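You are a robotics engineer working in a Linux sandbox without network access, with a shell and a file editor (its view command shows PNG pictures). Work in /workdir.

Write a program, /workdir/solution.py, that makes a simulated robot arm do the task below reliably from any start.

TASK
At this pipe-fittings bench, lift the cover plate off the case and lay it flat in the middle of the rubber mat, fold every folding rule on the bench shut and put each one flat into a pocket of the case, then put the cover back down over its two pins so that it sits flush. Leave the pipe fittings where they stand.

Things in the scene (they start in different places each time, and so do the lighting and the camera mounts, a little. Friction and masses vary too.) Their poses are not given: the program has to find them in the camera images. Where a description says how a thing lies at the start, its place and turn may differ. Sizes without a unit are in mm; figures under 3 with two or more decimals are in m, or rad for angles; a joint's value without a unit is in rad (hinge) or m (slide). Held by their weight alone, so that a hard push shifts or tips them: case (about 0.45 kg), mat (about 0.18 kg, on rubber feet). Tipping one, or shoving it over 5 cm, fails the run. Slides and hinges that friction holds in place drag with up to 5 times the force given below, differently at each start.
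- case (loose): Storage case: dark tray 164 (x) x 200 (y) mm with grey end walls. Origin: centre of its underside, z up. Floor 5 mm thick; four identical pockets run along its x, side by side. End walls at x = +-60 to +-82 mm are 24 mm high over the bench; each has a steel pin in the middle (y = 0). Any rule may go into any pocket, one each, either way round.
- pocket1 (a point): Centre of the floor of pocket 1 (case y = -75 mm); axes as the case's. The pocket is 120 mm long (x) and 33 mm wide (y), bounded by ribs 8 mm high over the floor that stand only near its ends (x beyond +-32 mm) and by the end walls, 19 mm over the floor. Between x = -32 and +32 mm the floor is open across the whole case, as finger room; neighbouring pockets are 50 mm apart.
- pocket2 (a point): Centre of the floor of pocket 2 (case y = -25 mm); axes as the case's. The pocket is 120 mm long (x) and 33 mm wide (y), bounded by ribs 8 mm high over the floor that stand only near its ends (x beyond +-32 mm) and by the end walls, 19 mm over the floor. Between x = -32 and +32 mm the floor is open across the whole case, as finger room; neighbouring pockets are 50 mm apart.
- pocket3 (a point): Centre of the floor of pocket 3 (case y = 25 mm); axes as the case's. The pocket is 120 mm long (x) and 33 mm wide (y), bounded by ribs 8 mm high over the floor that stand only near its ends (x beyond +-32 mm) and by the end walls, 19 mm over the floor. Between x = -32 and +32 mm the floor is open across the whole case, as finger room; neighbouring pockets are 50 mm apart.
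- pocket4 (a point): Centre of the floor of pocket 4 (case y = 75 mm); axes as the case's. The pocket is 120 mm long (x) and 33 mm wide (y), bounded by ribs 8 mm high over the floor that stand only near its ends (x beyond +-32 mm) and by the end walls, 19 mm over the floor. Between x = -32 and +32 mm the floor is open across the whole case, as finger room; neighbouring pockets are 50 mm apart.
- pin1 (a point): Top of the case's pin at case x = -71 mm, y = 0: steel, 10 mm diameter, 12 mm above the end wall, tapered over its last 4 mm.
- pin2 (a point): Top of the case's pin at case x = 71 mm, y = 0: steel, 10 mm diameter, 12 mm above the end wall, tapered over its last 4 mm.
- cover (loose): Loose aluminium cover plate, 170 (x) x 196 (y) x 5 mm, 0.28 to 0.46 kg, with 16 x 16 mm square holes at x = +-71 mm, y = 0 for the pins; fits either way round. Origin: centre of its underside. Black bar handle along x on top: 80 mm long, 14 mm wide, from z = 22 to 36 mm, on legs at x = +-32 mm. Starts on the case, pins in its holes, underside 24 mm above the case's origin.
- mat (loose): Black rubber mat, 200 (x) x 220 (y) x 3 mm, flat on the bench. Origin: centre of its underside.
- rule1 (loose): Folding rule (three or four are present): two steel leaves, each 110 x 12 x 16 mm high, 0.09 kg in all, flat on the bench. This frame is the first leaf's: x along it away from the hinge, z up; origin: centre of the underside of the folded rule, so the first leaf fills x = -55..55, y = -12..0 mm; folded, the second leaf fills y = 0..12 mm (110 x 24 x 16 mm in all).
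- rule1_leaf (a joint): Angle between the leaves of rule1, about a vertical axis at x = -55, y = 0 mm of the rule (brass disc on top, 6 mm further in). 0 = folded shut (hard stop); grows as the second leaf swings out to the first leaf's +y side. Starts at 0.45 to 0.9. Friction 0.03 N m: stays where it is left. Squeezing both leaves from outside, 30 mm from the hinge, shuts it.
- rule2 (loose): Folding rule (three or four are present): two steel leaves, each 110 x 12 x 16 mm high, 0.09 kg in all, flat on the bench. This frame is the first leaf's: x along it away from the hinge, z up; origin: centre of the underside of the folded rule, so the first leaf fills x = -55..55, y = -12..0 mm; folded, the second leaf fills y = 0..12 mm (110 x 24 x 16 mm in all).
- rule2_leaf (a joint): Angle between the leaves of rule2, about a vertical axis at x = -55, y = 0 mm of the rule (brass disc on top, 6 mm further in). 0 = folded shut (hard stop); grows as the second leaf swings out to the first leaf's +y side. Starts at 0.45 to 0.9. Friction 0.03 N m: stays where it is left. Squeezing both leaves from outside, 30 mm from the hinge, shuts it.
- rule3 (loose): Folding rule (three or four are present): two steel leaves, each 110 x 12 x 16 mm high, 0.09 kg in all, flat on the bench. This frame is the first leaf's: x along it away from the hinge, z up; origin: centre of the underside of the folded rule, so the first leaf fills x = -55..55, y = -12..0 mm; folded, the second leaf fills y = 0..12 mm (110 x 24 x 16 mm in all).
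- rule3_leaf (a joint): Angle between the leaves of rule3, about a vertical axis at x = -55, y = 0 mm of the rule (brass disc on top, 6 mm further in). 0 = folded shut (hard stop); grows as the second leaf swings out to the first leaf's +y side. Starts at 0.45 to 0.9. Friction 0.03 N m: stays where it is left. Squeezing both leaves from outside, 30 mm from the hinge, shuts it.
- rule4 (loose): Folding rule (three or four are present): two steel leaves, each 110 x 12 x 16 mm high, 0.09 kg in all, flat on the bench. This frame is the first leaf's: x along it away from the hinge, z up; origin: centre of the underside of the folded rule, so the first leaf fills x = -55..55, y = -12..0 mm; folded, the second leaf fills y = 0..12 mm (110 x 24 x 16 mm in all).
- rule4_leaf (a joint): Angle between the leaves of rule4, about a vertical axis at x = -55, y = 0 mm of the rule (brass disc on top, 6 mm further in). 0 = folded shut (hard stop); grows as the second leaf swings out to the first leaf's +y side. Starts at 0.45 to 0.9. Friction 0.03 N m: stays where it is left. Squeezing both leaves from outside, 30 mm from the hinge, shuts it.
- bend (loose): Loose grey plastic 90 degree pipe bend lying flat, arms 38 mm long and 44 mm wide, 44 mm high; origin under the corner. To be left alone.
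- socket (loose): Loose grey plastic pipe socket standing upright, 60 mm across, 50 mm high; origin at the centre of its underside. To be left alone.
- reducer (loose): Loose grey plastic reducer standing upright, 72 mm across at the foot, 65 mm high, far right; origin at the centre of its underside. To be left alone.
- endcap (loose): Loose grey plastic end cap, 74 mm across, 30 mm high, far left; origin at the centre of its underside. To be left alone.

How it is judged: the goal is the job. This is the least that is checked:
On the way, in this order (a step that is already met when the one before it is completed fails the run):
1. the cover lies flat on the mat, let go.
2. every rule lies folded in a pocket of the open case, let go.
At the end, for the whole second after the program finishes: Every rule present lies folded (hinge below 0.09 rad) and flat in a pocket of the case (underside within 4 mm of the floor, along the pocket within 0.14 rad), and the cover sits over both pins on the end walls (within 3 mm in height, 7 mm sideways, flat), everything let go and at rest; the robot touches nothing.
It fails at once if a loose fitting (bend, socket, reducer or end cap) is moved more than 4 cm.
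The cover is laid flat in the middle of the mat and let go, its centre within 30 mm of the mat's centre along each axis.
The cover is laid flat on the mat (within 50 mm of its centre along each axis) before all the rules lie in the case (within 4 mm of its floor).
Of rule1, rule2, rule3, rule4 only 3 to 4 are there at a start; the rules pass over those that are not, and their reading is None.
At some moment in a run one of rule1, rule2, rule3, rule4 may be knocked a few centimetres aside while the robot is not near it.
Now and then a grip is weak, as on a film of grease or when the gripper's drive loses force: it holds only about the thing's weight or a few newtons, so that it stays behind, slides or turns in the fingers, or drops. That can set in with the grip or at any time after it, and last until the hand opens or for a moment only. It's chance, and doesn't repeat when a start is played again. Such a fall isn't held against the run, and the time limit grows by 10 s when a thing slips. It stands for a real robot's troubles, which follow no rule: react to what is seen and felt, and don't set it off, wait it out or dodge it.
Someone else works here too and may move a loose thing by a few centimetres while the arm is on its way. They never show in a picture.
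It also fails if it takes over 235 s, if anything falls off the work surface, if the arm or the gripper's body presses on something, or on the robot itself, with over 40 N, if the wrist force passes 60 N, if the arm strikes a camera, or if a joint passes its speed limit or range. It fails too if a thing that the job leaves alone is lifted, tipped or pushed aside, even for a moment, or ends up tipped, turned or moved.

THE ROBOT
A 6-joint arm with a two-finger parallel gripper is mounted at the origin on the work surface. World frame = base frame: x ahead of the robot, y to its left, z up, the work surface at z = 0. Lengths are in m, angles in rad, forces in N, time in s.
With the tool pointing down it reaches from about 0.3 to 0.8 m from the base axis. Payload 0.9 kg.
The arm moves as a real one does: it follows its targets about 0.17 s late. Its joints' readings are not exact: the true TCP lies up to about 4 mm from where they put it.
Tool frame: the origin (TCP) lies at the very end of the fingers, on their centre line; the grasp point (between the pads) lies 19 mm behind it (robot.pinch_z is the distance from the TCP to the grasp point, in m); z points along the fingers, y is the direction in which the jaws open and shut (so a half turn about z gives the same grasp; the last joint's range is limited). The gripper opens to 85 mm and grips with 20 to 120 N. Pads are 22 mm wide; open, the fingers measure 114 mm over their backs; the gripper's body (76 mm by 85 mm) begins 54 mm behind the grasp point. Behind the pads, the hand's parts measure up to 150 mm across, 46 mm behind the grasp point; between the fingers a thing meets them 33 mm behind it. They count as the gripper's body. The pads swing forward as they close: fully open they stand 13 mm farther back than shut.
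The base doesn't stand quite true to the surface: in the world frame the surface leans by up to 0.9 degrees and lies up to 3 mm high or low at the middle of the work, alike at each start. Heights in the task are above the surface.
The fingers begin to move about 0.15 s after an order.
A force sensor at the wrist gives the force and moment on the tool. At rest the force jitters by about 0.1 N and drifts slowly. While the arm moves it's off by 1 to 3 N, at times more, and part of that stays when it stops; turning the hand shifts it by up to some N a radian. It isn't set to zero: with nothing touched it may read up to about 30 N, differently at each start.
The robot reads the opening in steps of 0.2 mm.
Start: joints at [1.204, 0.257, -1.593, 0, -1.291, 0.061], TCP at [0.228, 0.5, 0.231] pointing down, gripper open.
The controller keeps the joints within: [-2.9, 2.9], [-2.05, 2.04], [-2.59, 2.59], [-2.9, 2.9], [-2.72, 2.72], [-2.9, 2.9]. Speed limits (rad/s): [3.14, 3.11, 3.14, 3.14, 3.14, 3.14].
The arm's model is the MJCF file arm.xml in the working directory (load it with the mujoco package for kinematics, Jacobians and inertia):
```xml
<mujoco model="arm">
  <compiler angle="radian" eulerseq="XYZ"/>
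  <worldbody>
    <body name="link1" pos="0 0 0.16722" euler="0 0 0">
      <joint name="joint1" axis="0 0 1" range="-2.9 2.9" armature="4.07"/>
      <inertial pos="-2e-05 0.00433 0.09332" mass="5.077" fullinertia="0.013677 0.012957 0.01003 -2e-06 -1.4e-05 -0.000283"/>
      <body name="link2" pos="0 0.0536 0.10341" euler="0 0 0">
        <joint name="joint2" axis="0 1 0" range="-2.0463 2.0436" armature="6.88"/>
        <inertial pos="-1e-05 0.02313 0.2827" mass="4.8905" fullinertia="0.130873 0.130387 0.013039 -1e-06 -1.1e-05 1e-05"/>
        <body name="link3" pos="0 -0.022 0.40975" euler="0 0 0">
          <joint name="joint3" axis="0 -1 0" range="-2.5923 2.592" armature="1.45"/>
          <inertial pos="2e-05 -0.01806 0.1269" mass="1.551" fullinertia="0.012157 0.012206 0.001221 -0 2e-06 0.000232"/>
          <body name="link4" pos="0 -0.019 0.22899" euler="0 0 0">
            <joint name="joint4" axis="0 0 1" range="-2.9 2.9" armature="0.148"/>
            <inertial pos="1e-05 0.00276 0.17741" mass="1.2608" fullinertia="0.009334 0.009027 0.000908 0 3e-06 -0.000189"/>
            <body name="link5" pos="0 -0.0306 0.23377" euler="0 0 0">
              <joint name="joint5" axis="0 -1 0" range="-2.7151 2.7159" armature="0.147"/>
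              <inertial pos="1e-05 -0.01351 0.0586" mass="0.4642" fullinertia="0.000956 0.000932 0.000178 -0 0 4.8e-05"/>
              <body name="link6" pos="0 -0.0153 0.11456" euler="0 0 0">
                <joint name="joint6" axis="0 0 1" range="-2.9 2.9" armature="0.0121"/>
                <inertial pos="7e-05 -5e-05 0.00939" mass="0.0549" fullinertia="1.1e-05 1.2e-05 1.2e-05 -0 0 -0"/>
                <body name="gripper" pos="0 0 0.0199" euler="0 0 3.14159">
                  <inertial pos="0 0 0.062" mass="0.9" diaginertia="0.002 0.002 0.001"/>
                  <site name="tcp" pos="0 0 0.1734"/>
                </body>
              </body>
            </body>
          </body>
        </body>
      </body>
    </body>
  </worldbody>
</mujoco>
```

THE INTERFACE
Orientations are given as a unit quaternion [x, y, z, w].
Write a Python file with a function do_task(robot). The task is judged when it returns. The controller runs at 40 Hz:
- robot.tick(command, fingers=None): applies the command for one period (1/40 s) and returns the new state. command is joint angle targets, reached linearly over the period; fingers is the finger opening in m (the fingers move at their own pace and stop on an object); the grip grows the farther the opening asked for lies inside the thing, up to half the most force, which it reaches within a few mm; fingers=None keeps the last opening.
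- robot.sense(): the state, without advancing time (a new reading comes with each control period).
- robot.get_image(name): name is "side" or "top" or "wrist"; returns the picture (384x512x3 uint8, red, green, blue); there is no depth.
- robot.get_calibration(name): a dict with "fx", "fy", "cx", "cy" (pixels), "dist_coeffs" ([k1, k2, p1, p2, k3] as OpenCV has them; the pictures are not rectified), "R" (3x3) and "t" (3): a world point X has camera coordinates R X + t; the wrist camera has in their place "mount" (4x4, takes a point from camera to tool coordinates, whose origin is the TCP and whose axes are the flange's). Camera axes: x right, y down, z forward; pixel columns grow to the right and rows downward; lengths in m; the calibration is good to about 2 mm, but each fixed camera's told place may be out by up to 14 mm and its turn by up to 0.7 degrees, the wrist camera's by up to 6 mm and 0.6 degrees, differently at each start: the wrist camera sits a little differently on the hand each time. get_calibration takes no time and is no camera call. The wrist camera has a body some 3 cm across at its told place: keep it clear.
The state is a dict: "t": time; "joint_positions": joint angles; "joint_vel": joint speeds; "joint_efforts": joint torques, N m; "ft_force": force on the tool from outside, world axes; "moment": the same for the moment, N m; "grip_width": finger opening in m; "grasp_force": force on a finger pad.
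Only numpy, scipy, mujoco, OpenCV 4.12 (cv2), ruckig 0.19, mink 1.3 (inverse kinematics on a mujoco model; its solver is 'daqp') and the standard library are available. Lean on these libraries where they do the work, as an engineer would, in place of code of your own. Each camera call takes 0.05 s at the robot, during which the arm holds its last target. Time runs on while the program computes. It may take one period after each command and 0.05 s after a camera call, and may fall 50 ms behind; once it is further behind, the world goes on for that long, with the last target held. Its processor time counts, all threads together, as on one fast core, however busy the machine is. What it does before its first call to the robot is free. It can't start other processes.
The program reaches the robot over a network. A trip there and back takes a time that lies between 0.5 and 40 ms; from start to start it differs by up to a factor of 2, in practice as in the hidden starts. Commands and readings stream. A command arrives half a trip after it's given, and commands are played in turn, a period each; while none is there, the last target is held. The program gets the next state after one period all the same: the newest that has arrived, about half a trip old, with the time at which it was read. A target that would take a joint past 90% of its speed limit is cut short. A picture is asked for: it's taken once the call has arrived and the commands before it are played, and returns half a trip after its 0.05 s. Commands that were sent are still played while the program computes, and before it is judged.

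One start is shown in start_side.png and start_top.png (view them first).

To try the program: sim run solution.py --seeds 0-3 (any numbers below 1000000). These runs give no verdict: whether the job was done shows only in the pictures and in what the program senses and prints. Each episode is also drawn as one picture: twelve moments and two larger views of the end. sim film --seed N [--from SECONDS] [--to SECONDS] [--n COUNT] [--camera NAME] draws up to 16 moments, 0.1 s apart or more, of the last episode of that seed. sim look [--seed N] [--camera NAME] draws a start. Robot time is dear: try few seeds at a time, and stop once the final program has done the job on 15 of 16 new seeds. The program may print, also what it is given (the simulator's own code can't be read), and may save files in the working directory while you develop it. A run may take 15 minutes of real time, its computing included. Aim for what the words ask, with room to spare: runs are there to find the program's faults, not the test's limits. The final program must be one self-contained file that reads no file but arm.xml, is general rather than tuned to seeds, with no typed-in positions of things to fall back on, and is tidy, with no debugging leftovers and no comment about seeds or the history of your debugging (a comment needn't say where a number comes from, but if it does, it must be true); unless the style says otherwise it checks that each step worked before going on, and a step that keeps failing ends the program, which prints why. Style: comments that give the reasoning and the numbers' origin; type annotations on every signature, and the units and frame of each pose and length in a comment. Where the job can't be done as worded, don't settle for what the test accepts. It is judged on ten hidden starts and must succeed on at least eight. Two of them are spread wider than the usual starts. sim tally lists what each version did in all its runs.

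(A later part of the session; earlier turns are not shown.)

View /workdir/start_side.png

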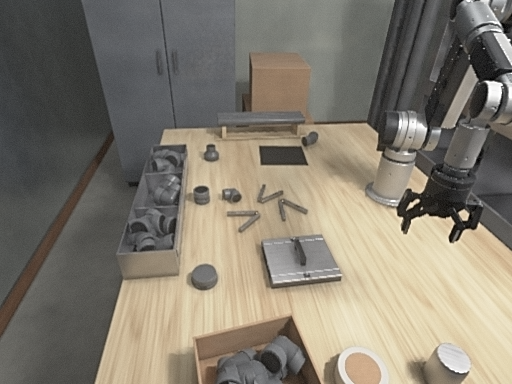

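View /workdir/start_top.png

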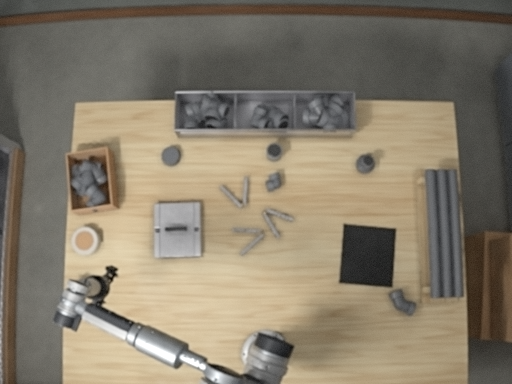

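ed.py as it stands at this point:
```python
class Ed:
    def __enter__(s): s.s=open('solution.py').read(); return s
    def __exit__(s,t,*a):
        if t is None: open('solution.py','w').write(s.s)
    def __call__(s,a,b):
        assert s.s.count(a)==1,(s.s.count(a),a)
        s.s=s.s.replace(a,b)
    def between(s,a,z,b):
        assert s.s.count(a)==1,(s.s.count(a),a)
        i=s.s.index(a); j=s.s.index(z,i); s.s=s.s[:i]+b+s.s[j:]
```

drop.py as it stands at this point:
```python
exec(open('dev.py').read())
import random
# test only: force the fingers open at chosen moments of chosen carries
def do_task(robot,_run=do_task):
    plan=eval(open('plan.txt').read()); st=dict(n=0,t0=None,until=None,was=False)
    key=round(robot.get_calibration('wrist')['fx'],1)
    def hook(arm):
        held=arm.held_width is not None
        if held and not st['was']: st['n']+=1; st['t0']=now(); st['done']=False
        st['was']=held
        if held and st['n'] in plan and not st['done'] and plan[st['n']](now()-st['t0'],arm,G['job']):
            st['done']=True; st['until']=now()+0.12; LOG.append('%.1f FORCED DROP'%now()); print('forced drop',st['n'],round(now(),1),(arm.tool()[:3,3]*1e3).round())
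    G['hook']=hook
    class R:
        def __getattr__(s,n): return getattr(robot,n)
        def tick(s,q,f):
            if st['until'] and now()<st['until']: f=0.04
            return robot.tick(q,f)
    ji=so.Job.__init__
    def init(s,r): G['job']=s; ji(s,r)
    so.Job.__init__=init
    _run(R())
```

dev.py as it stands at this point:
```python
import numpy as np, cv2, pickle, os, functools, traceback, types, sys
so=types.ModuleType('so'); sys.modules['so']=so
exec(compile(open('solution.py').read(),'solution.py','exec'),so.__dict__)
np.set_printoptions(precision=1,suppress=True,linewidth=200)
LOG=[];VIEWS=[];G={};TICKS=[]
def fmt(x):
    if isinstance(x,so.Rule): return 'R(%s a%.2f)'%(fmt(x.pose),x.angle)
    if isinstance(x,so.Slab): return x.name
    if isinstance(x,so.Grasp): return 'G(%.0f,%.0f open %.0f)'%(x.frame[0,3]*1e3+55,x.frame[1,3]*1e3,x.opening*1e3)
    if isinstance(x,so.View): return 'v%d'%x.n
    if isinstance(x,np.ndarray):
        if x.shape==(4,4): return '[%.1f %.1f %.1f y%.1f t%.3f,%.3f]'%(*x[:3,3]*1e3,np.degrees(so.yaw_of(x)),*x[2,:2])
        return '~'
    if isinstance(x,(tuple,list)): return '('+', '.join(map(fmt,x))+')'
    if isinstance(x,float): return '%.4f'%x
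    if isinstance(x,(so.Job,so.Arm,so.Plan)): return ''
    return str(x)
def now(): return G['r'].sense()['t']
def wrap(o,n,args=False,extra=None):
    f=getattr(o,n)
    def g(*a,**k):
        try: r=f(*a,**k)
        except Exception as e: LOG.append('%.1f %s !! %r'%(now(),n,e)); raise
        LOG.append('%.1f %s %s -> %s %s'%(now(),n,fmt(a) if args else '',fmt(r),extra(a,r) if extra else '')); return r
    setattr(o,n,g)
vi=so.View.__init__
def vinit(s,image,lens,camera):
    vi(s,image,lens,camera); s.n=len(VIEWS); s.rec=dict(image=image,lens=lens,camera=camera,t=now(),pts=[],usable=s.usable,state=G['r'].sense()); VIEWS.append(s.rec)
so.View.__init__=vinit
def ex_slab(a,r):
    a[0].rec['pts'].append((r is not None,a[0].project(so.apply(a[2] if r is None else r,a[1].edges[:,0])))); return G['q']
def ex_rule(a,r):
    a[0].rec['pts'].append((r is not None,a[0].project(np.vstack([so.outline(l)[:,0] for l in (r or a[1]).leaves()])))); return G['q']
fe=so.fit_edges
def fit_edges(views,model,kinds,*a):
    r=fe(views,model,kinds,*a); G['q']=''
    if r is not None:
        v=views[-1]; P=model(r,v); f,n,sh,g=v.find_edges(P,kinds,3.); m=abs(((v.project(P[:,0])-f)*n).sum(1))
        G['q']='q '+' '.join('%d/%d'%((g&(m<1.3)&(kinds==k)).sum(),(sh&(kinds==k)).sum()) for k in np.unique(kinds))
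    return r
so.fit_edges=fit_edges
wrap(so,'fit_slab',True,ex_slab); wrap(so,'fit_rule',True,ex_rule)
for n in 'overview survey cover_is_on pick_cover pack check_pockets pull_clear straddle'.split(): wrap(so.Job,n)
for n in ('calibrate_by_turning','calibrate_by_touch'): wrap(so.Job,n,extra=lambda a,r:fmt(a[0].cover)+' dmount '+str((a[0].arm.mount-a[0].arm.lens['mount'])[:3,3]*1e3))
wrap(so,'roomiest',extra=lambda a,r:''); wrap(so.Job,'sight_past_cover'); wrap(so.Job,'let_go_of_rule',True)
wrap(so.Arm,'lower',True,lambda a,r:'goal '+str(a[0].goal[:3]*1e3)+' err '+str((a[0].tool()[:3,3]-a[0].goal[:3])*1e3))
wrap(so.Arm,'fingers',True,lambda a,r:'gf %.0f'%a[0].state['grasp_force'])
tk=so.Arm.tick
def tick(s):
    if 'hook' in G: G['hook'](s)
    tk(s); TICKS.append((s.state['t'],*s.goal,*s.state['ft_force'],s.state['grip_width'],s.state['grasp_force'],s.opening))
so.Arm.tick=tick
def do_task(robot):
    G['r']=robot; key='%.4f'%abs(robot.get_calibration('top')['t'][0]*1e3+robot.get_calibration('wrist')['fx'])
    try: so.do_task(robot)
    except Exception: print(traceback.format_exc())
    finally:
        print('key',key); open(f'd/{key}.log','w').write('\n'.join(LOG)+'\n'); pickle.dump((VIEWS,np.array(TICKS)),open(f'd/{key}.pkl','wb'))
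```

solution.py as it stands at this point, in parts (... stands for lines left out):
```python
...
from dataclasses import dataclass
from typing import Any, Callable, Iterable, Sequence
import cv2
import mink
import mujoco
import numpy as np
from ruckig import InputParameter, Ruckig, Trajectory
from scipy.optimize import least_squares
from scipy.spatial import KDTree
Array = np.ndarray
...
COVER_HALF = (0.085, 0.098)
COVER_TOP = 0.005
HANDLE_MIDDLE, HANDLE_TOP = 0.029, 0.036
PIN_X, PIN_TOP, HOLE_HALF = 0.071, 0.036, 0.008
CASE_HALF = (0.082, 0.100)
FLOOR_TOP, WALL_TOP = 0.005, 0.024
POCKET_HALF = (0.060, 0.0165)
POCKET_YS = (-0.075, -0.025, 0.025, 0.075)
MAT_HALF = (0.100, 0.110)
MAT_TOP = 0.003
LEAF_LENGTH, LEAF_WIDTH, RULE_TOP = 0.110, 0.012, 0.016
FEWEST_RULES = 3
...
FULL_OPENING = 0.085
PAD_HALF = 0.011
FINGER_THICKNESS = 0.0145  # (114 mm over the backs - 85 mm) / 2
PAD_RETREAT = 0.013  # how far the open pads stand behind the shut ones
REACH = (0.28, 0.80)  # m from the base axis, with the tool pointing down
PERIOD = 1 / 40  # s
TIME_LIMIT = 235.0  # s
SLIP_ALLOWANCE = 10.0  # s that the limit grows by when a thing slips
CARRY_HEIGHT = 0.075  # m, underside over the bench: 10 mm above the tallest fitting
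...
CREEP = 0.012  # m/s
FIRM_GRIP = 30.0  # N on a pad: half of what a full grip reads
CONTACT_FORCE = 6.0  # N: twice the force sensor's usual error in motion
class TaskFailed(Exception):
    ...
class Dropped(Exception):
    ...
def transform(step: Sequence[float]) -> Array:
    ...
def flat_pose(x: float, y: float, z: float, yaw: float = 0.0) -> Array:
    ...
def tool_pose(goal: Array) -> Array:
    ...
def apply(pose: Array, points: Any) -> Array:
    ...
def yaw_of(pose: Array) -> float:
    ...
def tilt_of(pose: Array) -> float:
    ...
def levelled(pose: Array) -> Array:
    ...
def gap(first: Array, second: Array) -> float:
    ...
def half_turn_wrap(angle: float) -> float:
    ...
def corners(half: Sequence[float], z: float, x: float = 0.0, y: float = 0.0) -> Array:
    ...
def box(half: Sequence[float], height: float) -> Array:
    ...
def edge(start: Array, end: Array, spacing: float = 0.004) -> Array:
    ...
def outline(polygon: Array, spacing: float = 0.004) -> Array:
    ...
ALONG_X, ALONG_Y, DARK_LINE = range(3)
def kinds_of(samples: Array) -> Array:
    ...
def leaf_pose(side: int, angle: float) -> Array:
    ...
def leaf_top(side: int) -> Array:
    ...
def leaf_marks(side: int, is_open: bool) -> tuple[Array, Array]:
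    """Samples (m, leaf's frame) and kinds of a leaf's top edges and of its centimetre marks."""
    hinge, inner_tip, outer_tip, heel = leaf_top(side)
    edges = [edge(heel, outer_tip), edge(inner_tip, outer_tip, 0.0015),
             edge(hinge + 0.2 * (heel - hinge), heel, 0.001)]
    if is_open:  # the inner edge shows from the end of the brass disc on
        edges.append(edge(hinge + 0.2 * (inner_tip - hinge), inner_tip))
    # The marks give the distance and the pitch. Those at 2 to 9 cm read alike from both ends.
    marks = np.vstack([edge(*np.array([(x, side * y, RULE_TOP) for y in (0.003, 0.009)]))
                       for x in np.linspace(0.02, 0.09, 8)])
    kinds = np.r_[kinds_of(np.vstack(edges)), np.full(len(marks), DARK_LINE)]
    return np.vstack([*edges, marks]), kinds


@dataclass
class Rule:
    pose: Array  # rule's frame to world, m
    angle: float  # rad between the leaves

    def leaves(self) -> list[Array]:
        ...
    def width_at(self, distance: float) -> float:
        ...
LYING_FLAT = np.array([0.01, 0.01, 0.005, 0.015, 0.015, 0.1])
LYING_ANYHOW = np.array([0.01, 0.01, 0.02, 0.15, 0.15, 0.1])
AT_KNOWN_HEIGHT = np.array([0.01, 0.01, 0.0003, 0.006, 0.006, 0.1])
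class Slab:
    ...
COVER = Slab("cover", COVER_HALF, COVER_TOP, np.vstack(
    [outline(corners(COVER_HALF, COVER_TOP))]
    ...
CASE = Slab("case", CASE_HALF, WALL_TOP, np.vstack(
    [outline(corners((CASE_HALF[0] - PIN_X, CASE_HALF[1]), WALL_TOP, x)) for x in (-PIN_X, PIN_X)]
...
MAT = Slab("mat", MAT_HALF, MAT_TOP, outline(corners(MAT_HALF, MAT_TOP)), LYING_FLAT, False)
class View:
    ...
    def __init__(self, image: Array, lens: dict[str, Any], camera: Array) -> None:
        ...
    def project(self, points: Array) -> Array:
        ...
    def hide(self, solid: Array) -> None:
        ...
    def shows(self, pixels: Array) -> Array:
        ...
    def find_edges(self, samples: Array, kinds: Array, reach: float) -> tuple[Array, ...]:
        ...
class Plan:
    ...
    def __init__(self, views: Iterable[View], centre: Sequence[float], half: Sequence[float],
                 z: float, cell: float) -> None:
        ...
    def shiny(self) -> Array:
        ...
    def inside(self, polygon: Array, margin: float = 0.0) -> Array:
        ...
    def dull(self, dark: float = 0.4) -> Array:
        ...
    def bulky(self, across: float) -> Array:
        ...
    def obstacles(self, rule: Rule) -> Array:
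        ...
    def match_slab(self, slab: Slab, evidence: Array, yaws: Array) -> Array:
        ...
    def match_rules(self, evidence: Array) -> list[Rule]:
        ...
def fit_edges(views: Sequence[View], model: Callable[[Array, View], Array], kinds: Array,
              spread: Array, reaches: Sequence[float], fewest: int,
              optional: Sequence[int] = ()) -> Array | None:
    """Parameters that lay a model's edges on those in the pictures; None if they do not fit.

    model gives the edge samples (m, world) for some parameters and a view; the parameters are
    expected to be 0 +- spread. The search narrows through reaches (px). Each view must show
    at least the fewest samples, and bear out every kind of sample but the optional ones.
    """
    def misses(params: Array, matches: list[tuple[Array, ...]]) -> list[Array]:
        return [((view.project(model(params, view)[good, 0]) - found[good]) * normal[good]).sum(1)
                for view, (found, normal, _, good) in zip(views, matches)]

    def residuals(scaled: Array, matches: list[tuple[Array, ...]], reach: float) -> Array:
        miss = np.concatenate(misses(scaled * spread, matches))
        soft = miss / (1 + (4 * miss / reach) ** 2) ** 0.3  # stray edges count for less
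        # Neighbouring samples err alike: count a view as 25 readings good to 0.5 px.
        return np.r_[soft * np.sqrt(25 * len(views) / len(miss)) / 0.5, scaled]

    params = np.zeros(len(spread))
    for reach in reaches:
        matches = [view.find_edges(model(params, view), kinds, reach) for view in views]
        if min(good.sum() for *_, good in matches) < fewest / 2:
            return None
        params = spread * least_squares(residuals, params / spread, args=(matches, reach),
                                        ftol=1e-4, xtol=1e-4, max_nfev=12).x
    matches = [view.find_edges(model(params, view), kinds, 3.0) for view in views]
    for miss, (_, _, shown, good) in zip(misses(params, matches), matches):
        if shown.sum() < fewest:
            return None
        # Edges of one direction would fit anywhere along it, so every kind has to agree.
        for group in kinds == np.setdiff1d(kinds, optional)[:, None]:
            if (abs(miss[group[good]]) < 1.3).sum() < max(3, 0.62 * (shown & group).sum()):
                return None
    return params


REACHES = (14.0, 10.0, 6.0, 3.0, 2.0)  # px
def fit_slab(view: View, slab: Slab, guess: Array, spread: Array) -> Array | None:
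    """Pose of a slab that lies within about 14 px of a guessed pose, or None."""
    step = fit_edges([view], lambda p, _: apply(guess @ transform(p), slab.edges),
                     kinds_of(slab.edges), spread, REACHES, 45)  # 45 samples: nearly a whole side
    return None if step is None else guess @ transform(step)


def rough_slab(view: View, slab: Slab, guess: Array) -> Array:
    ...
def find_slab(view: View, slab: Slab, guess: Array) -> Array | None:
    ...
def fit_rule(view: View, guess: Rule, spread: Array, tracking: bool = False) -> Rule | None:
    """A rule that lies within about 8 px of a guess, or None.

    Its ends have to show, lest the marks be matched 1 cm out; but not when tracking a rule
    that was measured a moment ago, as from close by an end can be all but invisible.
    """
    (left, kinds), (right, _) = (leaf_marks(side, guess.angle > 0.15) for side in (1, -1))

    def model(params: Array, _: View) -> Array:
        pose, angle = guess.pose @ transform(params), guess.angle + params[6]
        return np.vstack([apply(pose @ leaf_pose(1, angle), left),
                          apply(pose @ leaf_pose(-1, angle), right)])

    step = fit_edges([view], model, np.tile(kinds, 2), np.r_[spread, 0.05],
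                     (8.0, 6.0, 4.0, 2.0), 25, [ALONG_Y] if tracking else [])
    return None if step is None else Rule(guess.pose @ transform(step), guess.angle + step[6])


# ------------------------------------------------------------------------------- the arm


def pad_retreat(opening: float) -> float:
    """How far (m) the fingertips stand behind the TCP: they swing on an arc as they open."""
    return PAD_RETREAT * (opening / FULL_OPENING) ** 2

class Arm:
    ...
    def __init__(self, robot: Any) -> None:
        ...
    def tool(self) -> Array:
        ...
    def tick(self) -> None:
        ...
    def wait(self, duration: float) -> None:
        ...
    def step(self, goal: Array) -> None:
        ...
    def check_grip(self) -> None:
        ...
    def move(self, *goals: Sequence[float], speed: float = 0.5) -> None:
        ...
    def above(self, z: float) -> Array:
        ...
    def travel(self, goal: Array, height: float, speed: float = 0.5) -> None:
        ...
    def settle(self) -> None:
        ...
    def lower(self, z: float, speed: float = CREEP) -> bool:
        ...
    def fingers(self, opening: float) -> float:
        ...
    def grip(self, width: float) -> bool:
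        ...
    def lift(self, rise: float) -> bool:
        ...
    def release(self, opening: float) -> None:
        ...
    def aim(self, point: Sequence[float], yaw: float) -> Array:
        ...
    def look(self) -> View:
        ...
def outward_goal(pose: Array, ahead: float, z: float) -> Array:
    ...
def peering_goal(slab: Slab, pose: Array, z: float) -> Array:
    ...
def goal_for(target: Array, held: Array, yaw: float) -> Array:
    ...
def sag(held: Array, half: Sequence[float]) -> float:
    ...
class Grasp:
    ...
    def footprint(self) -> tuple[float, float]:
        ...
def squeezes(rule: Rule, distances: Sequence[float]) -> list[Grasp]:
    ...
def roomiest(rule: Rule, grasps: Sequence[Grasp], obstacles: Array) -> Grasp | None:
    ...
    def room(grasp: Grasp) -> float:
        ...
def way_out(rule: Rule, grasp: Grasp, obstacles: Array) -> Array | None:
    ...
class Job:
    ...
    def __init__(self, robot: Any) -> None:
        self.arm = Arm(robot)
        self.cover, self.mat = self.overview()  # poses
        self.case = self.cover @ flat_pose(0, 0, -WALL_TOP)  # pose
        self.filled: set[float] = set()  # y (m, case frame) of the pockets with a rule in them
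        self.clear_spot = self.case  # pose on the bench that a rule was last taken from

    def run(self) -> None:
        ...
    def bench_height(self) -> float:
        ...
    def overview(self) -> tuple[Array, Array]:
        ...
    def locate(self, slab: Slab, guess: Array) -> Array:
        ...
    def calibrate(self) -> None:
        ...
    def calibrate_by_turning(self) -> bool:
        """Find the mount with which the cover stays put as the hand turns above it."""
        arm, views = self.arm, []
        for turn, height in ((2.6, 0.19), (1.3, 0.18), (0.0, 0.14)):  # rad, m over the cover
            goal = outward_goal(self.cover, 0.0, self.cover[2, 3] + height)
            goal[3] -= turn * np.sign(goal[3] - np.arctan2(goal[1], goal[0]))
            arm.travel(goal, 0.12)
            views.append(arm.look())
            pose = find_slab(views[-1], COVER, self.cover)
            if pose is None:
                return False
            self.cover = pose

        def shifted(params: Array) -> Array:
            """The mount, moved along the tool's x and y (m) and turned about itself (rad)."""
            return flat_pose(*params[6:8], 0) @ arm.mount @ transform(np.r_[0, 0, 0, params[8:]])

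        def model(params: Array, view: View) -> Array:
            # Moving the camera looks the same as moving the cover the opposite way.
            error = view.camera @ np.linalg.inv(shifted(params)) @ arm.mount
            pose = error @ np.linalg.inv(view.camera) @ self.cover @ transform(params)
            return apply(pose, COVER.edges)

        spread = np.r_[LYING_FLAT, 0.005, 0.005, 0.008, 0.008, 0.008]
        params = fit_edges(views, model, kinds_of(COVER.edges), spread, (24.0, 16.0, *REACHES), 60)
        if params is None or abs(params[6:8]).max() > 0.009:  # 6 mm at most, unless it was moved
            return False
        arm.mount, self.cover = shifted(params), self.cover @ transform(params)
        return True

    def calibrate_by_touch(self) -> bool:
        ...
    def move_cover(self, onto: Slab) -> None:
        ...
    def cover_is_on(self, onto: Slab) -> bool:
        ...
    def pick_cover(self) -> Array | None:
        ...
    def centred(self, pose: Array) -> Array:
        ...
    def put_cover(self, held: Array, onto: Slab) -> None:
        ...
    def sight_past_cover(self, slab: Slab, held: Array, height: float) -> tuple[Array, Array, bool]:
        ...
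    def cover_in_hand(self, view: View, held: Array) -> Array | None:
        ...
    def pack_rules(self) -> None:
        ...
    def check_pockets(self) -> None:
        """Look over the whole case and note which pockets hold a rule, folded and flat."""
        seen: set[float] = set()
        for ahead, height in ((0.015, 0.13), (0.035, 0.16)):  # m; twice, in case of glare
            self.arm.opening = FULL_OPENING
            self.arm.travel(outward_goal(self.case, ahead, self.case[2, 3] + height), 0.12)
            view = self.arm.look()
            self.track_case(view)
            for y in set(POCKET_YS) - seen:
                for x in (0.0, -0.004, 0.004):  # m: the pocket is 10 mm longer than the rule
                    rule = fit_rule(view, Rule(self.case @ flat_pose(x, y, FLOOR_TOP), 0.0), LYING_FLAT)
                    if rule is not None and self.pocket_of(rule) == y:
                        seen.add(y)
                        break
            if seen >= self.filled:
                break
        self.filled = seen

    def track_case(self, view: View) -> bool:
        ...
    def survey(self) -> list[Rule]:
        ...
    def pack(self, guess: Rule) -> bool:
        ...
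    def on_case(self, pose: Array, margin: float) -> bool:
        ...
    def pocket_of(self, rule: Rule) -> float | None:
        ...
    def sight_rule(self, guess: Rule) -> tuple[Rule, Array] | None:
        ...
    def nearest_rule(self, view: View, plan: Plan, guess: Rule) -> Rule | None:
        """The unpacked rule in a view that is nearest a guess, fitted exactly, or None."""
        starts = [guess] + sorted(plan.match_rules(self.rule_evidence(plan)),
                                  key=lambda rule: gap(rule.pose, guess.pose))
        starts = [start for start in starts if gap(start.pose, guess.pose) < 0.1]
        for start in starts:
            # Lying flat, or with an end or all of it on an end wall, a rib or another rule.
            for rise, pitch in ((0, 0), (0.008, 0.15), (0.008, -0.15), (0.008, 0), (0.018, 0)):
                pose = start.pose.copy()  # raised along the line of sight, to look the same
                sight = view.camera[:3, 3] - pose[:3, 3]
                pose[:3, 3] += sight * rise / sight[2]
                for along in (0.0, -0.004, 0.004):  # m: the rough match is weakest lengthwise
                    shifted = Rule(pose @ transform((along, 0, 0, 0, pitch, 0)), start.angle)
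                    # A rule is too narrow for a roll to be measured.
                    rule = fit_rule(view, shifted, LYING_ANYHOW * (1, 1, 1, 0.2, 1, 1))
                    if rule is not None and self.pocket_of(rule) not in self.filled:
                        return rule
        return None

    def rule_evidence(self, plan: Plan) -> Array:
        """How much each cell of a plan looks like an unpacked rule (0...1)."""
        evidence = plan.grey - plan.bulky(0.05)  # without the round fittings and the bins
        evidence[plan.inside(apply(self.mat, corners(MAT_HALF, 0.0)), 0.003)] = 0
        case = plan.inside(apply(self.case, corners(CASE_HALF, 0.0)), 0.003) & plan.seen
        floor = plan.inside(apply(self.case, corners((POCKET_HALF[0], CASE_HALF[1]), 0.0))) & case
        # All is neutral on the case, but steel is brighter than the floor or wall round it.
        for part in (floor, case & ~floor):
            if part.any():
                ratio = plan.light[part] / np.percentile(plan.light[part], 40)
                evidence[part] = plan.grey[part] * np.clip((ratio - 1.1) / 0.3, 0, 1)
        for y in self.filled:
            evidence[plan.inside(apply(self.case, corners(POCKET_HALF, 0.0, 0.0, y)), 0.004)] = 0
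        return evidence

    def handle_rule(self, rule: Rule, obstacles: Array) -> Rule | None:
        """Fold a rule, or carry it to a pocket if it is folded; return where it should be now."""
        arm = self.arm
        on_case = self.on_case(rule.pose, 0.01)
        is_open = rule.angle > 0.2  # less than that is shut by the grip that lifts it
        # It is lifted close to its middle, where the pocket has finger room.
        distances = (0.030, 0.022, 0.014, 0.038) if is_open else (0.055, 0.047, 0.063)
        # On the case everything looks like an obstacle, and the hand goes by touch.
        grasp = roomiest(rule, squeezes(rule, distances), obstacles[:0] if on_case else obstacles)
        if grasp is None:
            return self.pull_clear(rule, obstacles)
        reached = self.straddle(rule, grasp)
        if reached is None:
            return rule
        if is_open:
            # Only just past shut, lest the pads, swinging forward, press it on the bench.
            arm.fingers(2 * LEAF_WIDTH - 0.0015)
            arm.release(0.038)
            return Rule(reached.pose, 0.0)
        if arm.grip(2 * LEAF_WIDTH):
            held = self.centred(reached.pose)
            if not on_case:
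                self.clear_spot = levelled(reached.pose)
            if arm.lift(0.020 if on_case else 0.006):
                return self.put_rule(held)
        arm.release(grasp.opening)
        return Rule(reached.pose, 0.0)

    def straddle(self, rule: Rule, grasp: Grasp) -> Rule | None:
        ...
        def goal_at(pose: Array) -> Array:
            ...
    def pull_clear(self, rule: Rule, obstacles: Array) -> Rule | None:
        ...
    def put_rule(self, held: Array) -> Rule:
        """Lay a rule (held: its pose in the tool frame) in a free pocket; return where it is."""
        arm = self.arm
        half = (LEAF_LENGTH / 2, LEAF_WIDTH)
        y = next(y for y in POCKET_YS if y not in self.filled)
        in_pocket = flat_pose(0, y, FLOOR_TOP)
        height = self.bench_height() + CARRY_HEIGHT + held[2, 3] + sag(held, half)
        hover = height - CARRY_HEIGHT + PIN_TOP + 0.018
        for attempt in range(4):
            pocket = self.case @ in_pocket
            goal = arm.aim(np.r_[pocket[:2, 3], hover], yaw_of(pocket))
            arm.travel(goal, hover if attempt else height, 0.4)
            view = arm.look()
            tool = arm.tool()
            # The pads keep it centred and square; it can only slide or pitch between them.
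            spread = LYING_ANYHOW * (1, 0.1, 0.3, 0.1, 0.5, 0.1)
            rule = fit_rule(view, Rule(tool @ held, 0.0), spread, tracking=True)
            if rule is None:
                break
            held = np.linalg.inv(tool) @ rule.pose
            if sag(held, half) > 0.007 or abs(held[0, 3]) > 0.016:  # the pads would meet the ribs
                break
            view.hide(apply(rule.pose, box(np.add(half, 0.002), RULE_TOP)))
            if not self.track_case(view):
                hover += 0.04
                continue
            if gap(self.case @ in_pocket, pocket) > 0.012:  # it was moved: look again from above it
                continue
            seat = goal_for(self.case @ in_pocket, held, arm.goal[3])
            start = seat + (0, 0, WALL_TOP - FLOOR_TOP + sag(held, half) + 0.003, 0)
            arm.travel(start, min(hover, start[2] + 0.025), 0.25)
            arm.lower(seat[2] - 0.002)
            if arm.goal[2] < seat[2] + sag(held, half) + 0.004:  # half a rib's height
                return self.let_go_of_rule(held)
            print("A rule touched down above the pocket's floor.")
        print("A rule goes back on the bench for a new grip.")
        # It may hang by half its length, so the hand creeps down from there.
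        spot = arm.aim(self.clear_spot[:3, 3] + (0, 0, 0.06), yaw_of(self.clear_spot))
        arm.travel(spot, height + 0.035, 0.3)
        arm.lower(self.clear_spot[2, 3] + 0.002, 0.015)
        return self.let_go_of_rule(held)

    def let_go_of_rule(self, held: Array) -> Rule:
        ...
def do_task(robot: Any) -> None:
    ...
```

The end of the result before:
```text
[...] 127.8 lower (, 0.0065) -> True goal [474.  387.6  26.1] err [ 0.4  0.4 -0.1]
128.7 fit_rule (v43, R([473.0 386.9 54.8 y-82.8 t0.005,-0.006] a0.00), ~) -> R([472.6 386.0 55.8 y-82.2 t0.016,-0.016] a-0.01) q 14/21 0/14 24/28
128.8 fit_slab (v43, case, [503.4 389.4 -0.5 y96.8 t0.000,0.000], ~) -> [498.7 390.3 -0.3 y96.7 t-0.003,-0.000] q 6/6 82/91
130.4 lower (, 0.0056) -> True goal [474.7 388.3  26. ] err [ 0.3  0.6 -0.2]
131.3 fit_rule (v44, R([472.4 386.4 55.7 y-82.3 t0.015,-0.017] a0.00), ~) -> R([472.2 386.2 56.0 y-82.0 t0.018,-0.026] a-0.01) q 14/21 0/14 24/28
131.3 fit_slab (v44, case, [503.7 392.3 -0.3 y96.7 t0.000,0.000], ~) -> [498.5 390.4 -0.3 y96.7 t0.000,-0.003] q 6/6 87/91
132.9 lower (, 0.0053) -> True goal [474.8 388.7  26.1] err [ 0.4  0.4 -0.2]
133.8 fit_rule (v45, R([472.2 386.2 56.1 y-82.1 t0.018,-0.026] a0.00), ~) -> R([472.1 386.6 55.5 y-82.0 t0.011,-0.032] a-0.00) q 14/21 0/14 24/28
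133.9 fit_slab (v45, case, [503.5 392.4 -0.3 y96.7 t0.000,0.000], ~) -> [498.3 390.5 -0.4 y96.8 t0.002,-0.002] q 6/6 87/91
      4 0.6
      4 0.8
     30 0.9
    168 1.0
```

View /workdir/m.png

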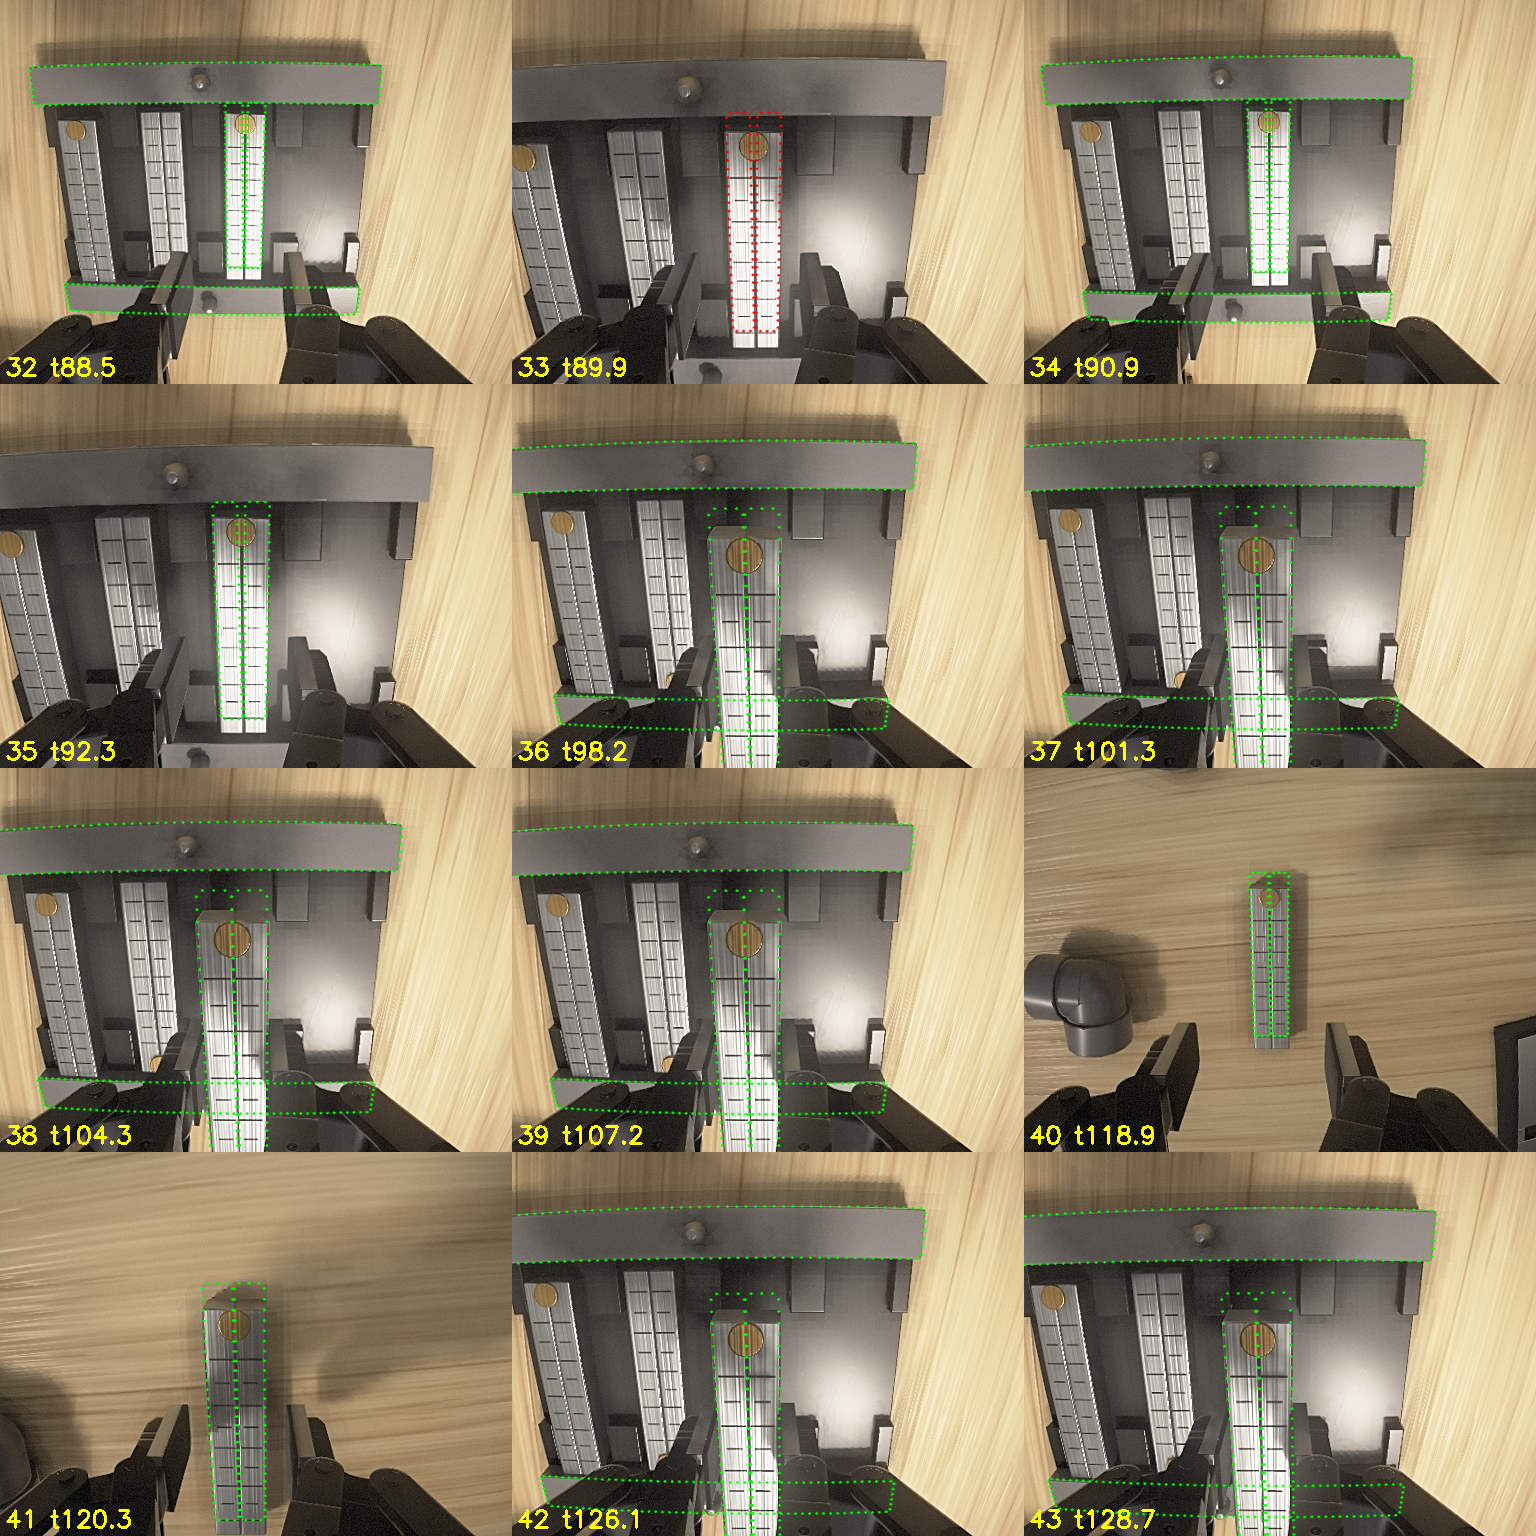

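```bash
cd /workdir; python - <<'EOF'
from ed import Ed
with Ed() as rep:
    rep("    angle: float  # rad between the leaves\n","    angle: float  # rad between the leaves\n    support: float = 0.0  # share of its edges and marks that the picture bore out\n")
    rep('''              optional: Sequence[int] = ()) -> Array | None:
    """Parameters that lay a model's edges on those in the pictures; None if they do not fit.
''','''              optional: Sequence[int] = ()) -> tuple[Array, float] | None:
    """Parameters that lay a model's edges on those in the pictures, and the share that agree.
''')
    rep("    at least the fewest samples, and bear out every kind of sample but the optional ones.\n","    at least the fewest samples, and bear out every kind but the optional ones, or there is\n    no fit.\n")
    rep.between("    matches = [view.find_edges(model(params, view), kinds, 3.0)","REACHES =",'''    matches = [view.find_edges(model(params, view), kinds, 3.0) for view in views]
    shares = []
    for miss, (_, _, shown, good) in zip(misses(params, matches), matches):
        if shown.sum() < fewest:
            return None
        # Edges of one direction would fit anywhere along it, so every kind has to agree.
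        for group in kinds == np.setdiff1d(kinds, optional)[:, None]:
            shares.append((abs(miss[group[good]]) < 1.3).sum() / max(4, (shown & group).sum()))
    return (params, float(np.mean(shares))) if min(shares) > 0.6 else None


''')
    rep('''    step = fit_edges([view], lambda p, _: apply(guess @ transform(p), slab.edges),
                     kinds_of(slab.edges), spread, REACHES, 45)  # 45 samples: nearly a whole side
    return None if step is None else guess @ transform(step)''','''    fit = fit_edges([view], lambda p, _: apply(guess @ transform(p), slab.edges),
                    kinds_of(slab.edges), spread, REACHES, 45)  # 45 samples: nearly a whole side
    return None if fit is None else guess @ transform(fit[0])''')
    rep.between("    step = fit_edges([view], model, np.tile","# ------------------------------------------------------------------------------- the arm",'''    fit = fit_edges([view], model, np.tile(kinds, 2), np.r_[spread, 0.05], (8.0, 6.0, 4.0, 2.0),
                    25, [ALONG_Y] if tracking else [])
    if fit is None:
        return None
    step, support = fit
    return Rule(guess.pose @ transform(step), guess.angle + step[6], support)


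def best_rule(view: View, guess: Rule, spread: Array) -> Rule | None:
    """The best fit of a rule whose guess may be up to 12 mm out along its length, or None.

    A folded rule also fits fairly well when one mark out, so the first fit will not do.
    """
    fits = [fit_rule(view, Rule(guess.pose @ flat_pose(along, 0, 0), guess.angle), spread)
            for along in (0.0, -0.005, 0.005, -0.010, 0.010)]
    return max(filter(None, fits), key=lambda rule: rule.support, default=None)


''')
    rep('''        params = fit_edges(views, model, kinds_of(COVER.edges), spread, (24.0, 16.0, *REACHES), 60)
        if params is None or abs(params[6:8]).max() > 0.009:  # 6 mm at most, unless it was moved
            return False
        arm.mount, self.cover = shifted(params), self.cover @ transform(params)''','''        fit = fit_edges(views, model, kinds_of(COVER.edges), spread, (24.0, 16.0, *REACHES), 60)
        if fit is None or abs(fit[0][6:8]).max() > 0.009:  # 6 mm at most, unless it was moved
            return False
        arm.mount, self.cover = shifted(fit[0]), self.cover @ transform(fit[0])''')
    rep.between("                for x in (0.0, -0.004, 0.004):  # m: the pocket","            if seen >= self.filled",'''                rule = best_rule(view, Rule(self.case @ flat_pose(0, y, FLOOR_TOP), 0.0), LYING_FLAT)
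                if rule is not None and self.pocket_of(rule) == y:
                    seen.add(y)
''')
    rep.between("        starts = [guess] + sorted(","    def rule_evidence",'''        # The guess itself is a start too, should the rough match miss the rule there.
        starts = [(gap(match.pose, guess.pose), match)
                  for match in plan.match_rules(self.rule_evidence(plan))] + [(0.02, guess)]
        for distance, start in sorted(starts, key=lambda entry: entry[0]):
            if distance > 0.1:  # further than it can have been knocked
                break
            fits: list[Rule] = []
            # Lying flat, or with an end or all of it on an end wall, a rib or another rule.
            for rise, pitch in ((0, 0), (0.008, 0.15), (0.008, -0.15), (0.015, 0)):
                pose = start.pose @ transform((0, 0, 0, 0, pitch, 0))
                sight = view.camera[:3, 3] - pose[:3, 3]  # raised along this, it looks the same
                pose[:3, 3] += sight * rise / sight[2]
                # A rule is too narrow for a roll to be measured.
                rule = best_rule(view, Rule(pose, start.angle), LYING_ANYHOW * (1, 1, 1, 0.2, 1, 1))
                if rule is None or self.pocket_of(rule) in self.filled:
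                    continue
                # The bench leans, by up to 6 mm over the work area; no fit can lie below that.
                if np.vstack(rule.leaves())[:, 2].min() > self.bench_height() + RULE_TOP - 0.009:
                    fits.append(rule)
                    if rule.support > 0.9:
                        break
            if fits:
                return max(fits, key=lambda rule: rule.support)
        return None

''')
    rep("        y = next(y for y in POCKET_YS if y not in self.filled)\n","        y = min(set(POCKET_YS) - self.filled, key=lambda y: (self.refusals.count(y), y))\n")
    rep("        self.clear_spot = self.case","        self.refusals: list[float] = []  # the same, once each time a rule would not go in\n        self.clear_spot = self.case")
    rep('''            print("A rule touched down above the pocket's floor.")
''','''            print("A rule touched down above the pocket's floor.")
            self.refusals.append(y)
            if attempt:
                break
''')
    rep('''        # It may hang by half its length, so the hand creeps down from there.
        spot = arm.aim(self.clear_spot[:3, 3] + (0, 0, 0.06), yaw_of(self.clear_spot))
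''','''        # If it could not be seen it may hang by half its length; the hand creeps from there.
        hanging = 0.06 if rule is None else held[2, 3] + sag(held, half) + 0.015
        spot = arm.aim(self.clear_spot[:3, 3] + (0, 0, hanging), yaw_of(self.clear_spot))
''')
    rep('''            return Rule(reached.pose, 0.0)
        if arm.grip(2''','''            return Rule(reached.pose @ flat_pose(-0.006, 0, 0), 0.0)  # it creeps back as it shuts
        if arm.grip(2''')
EOF
python - <<'EOF'
s=open('/workdir/dev.py').read()
s=s.replace("P=model(r,v)","P=model(r[0],v)").replace("wrap(so,'fit_rule',True,ex_rule)","""fr=so.fit_rule
def fit_rule(v,g,sp,tracking=False):
    r=fr(v,g,sp,tracking)
    if tracking: LOG.append('%.1f track %s -> %s %s'%(now(),fmt((v,g)),fmt(r),ex_rule((v,g),r)))
    return r
so.fit_rule=fit_rule
wrap(so,'best_rule',True,lambda a,r:ex_rule(a,r)[:0]+('s%.2f'%r.support if r else ''))""")
open('/workdir/dev.py','w').write(s)
EOF
cat > plan.txt <<'EOF'
{2:lambda t,a,j:t>0.9, 4:lambda t,a,j:j.on_case(a.tool(),0.09), 6:lambda t,a,j:j.on_case(a.tool(),0.05)}
EOF
sed -i 's/G\[.hook.\]=hook/&/' drop.py; time sim run drop.py --seeds 11-14
```

```text
seed 11: ran (179.79 s, 7.6 s of it while the program computed)
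  peaks (forces smoothed over 0.04 s; joint_speed as a share of its limit): {'wrist_N': 26.62, 'joint_speed': 0.67}; upsets: ['rule3 knocked at 20.1 s']
  printed:
    forced drop 2 38.9 [456. -44.  12.]
    A rule slipped out of the fingers.
    forced drop 4 65.9 [ 587. -132.   84.]
    A rule slipped out of the fingers.
    A rule goes back on the bench for a new grip.
    forced drop 6 89.4 [ 566. -164.   84.]
    A rule slipped out of the fingers.
    A rule goes back on the bench for a new grip.
    Done: 4 rules are packed and the cover is back on.
    key 410.8785
seed 12: stopped at 91.52 s: the force at the wrist passed 60 N (91.52 s, 6.72 s of it while the program computed)
  peaks (forces smoothed over 0.04 s; joint_speed as a share of its limit): {'wrist_N': 60.9, 'joint_speed': 0.53}; upsets: ['rule2 knocked at 13.1 s']
  printed:
    forced drop 2 39.3 [555.  37.  13.]
    A rule slipped out of the fingers.
    forced drop 4 67.2 [578. 182.  83.]
    A rule slipped out of the fingers.
    key 399.0189
seed 13: ran (165.97 s, 7.32 s of it while the program computed)
  peaks (forces smoothed over 0.04 s; joint_speed as a share of its limit): {'wrist_N': 29.73, 'joint_speed': 0.55}; upsets: ['mat was moved 32 mm at 15.6 s', 'rule1 knocked at 56.4 s']
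  printed:
    forced drop 2 40.8 [417.  55.  15.]
    A rule slipped out of the fingers.
    forced drop 4 68.3 [525. 204.  85.]
    A rule slipped out of the fingers.
    A rule goes back on the bench for a new grip.
    forced drop 6 93.3 [514. 244.  85.]
    A rule slipped out of the fingers.
    A rule goes back on the bench for a new grip.
    Done: 3 rules are packed and the cover is back on.
    key 414.4453
seed 14: ran (134.39 s, 5.14 s of it while the program computed)
  peaks (forces smoothed over 0.04 s; joint_speed as a share of its limit): {'wrist_N': 27.04, 'joint_speed': 0.53}; upsets: ['rule4 knocked at 41.1 s']
  printed:
    forced drop 2 38.1 [612. 100.  12.]
    A rule slipped out of the fingers.
    forced drop 4 65.8 [565. 189.  83.]
    A rule slipped out of the fingers.
    A rule goes back on the bench for a new grip.
    forced drop 6 88.6 [556. 227.  84.]
    A rule slipped out of the fingers.
    Stopped: cannot see the case past the cover.
    key 383.1849
seed 11 drawn, picture: /workdir/pics/film_24_11.png
seed 12 drawn, picture: /workdir/pics/film_24_12.png
seed 13 drawn, picture: /workdir/pics/film_24_13.png
seed 14 drawn, picture: /workdir/pics/film_24_14.png
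4 run

real	2m11.674s
user	0m0.017s
sys	0m0.009s
```

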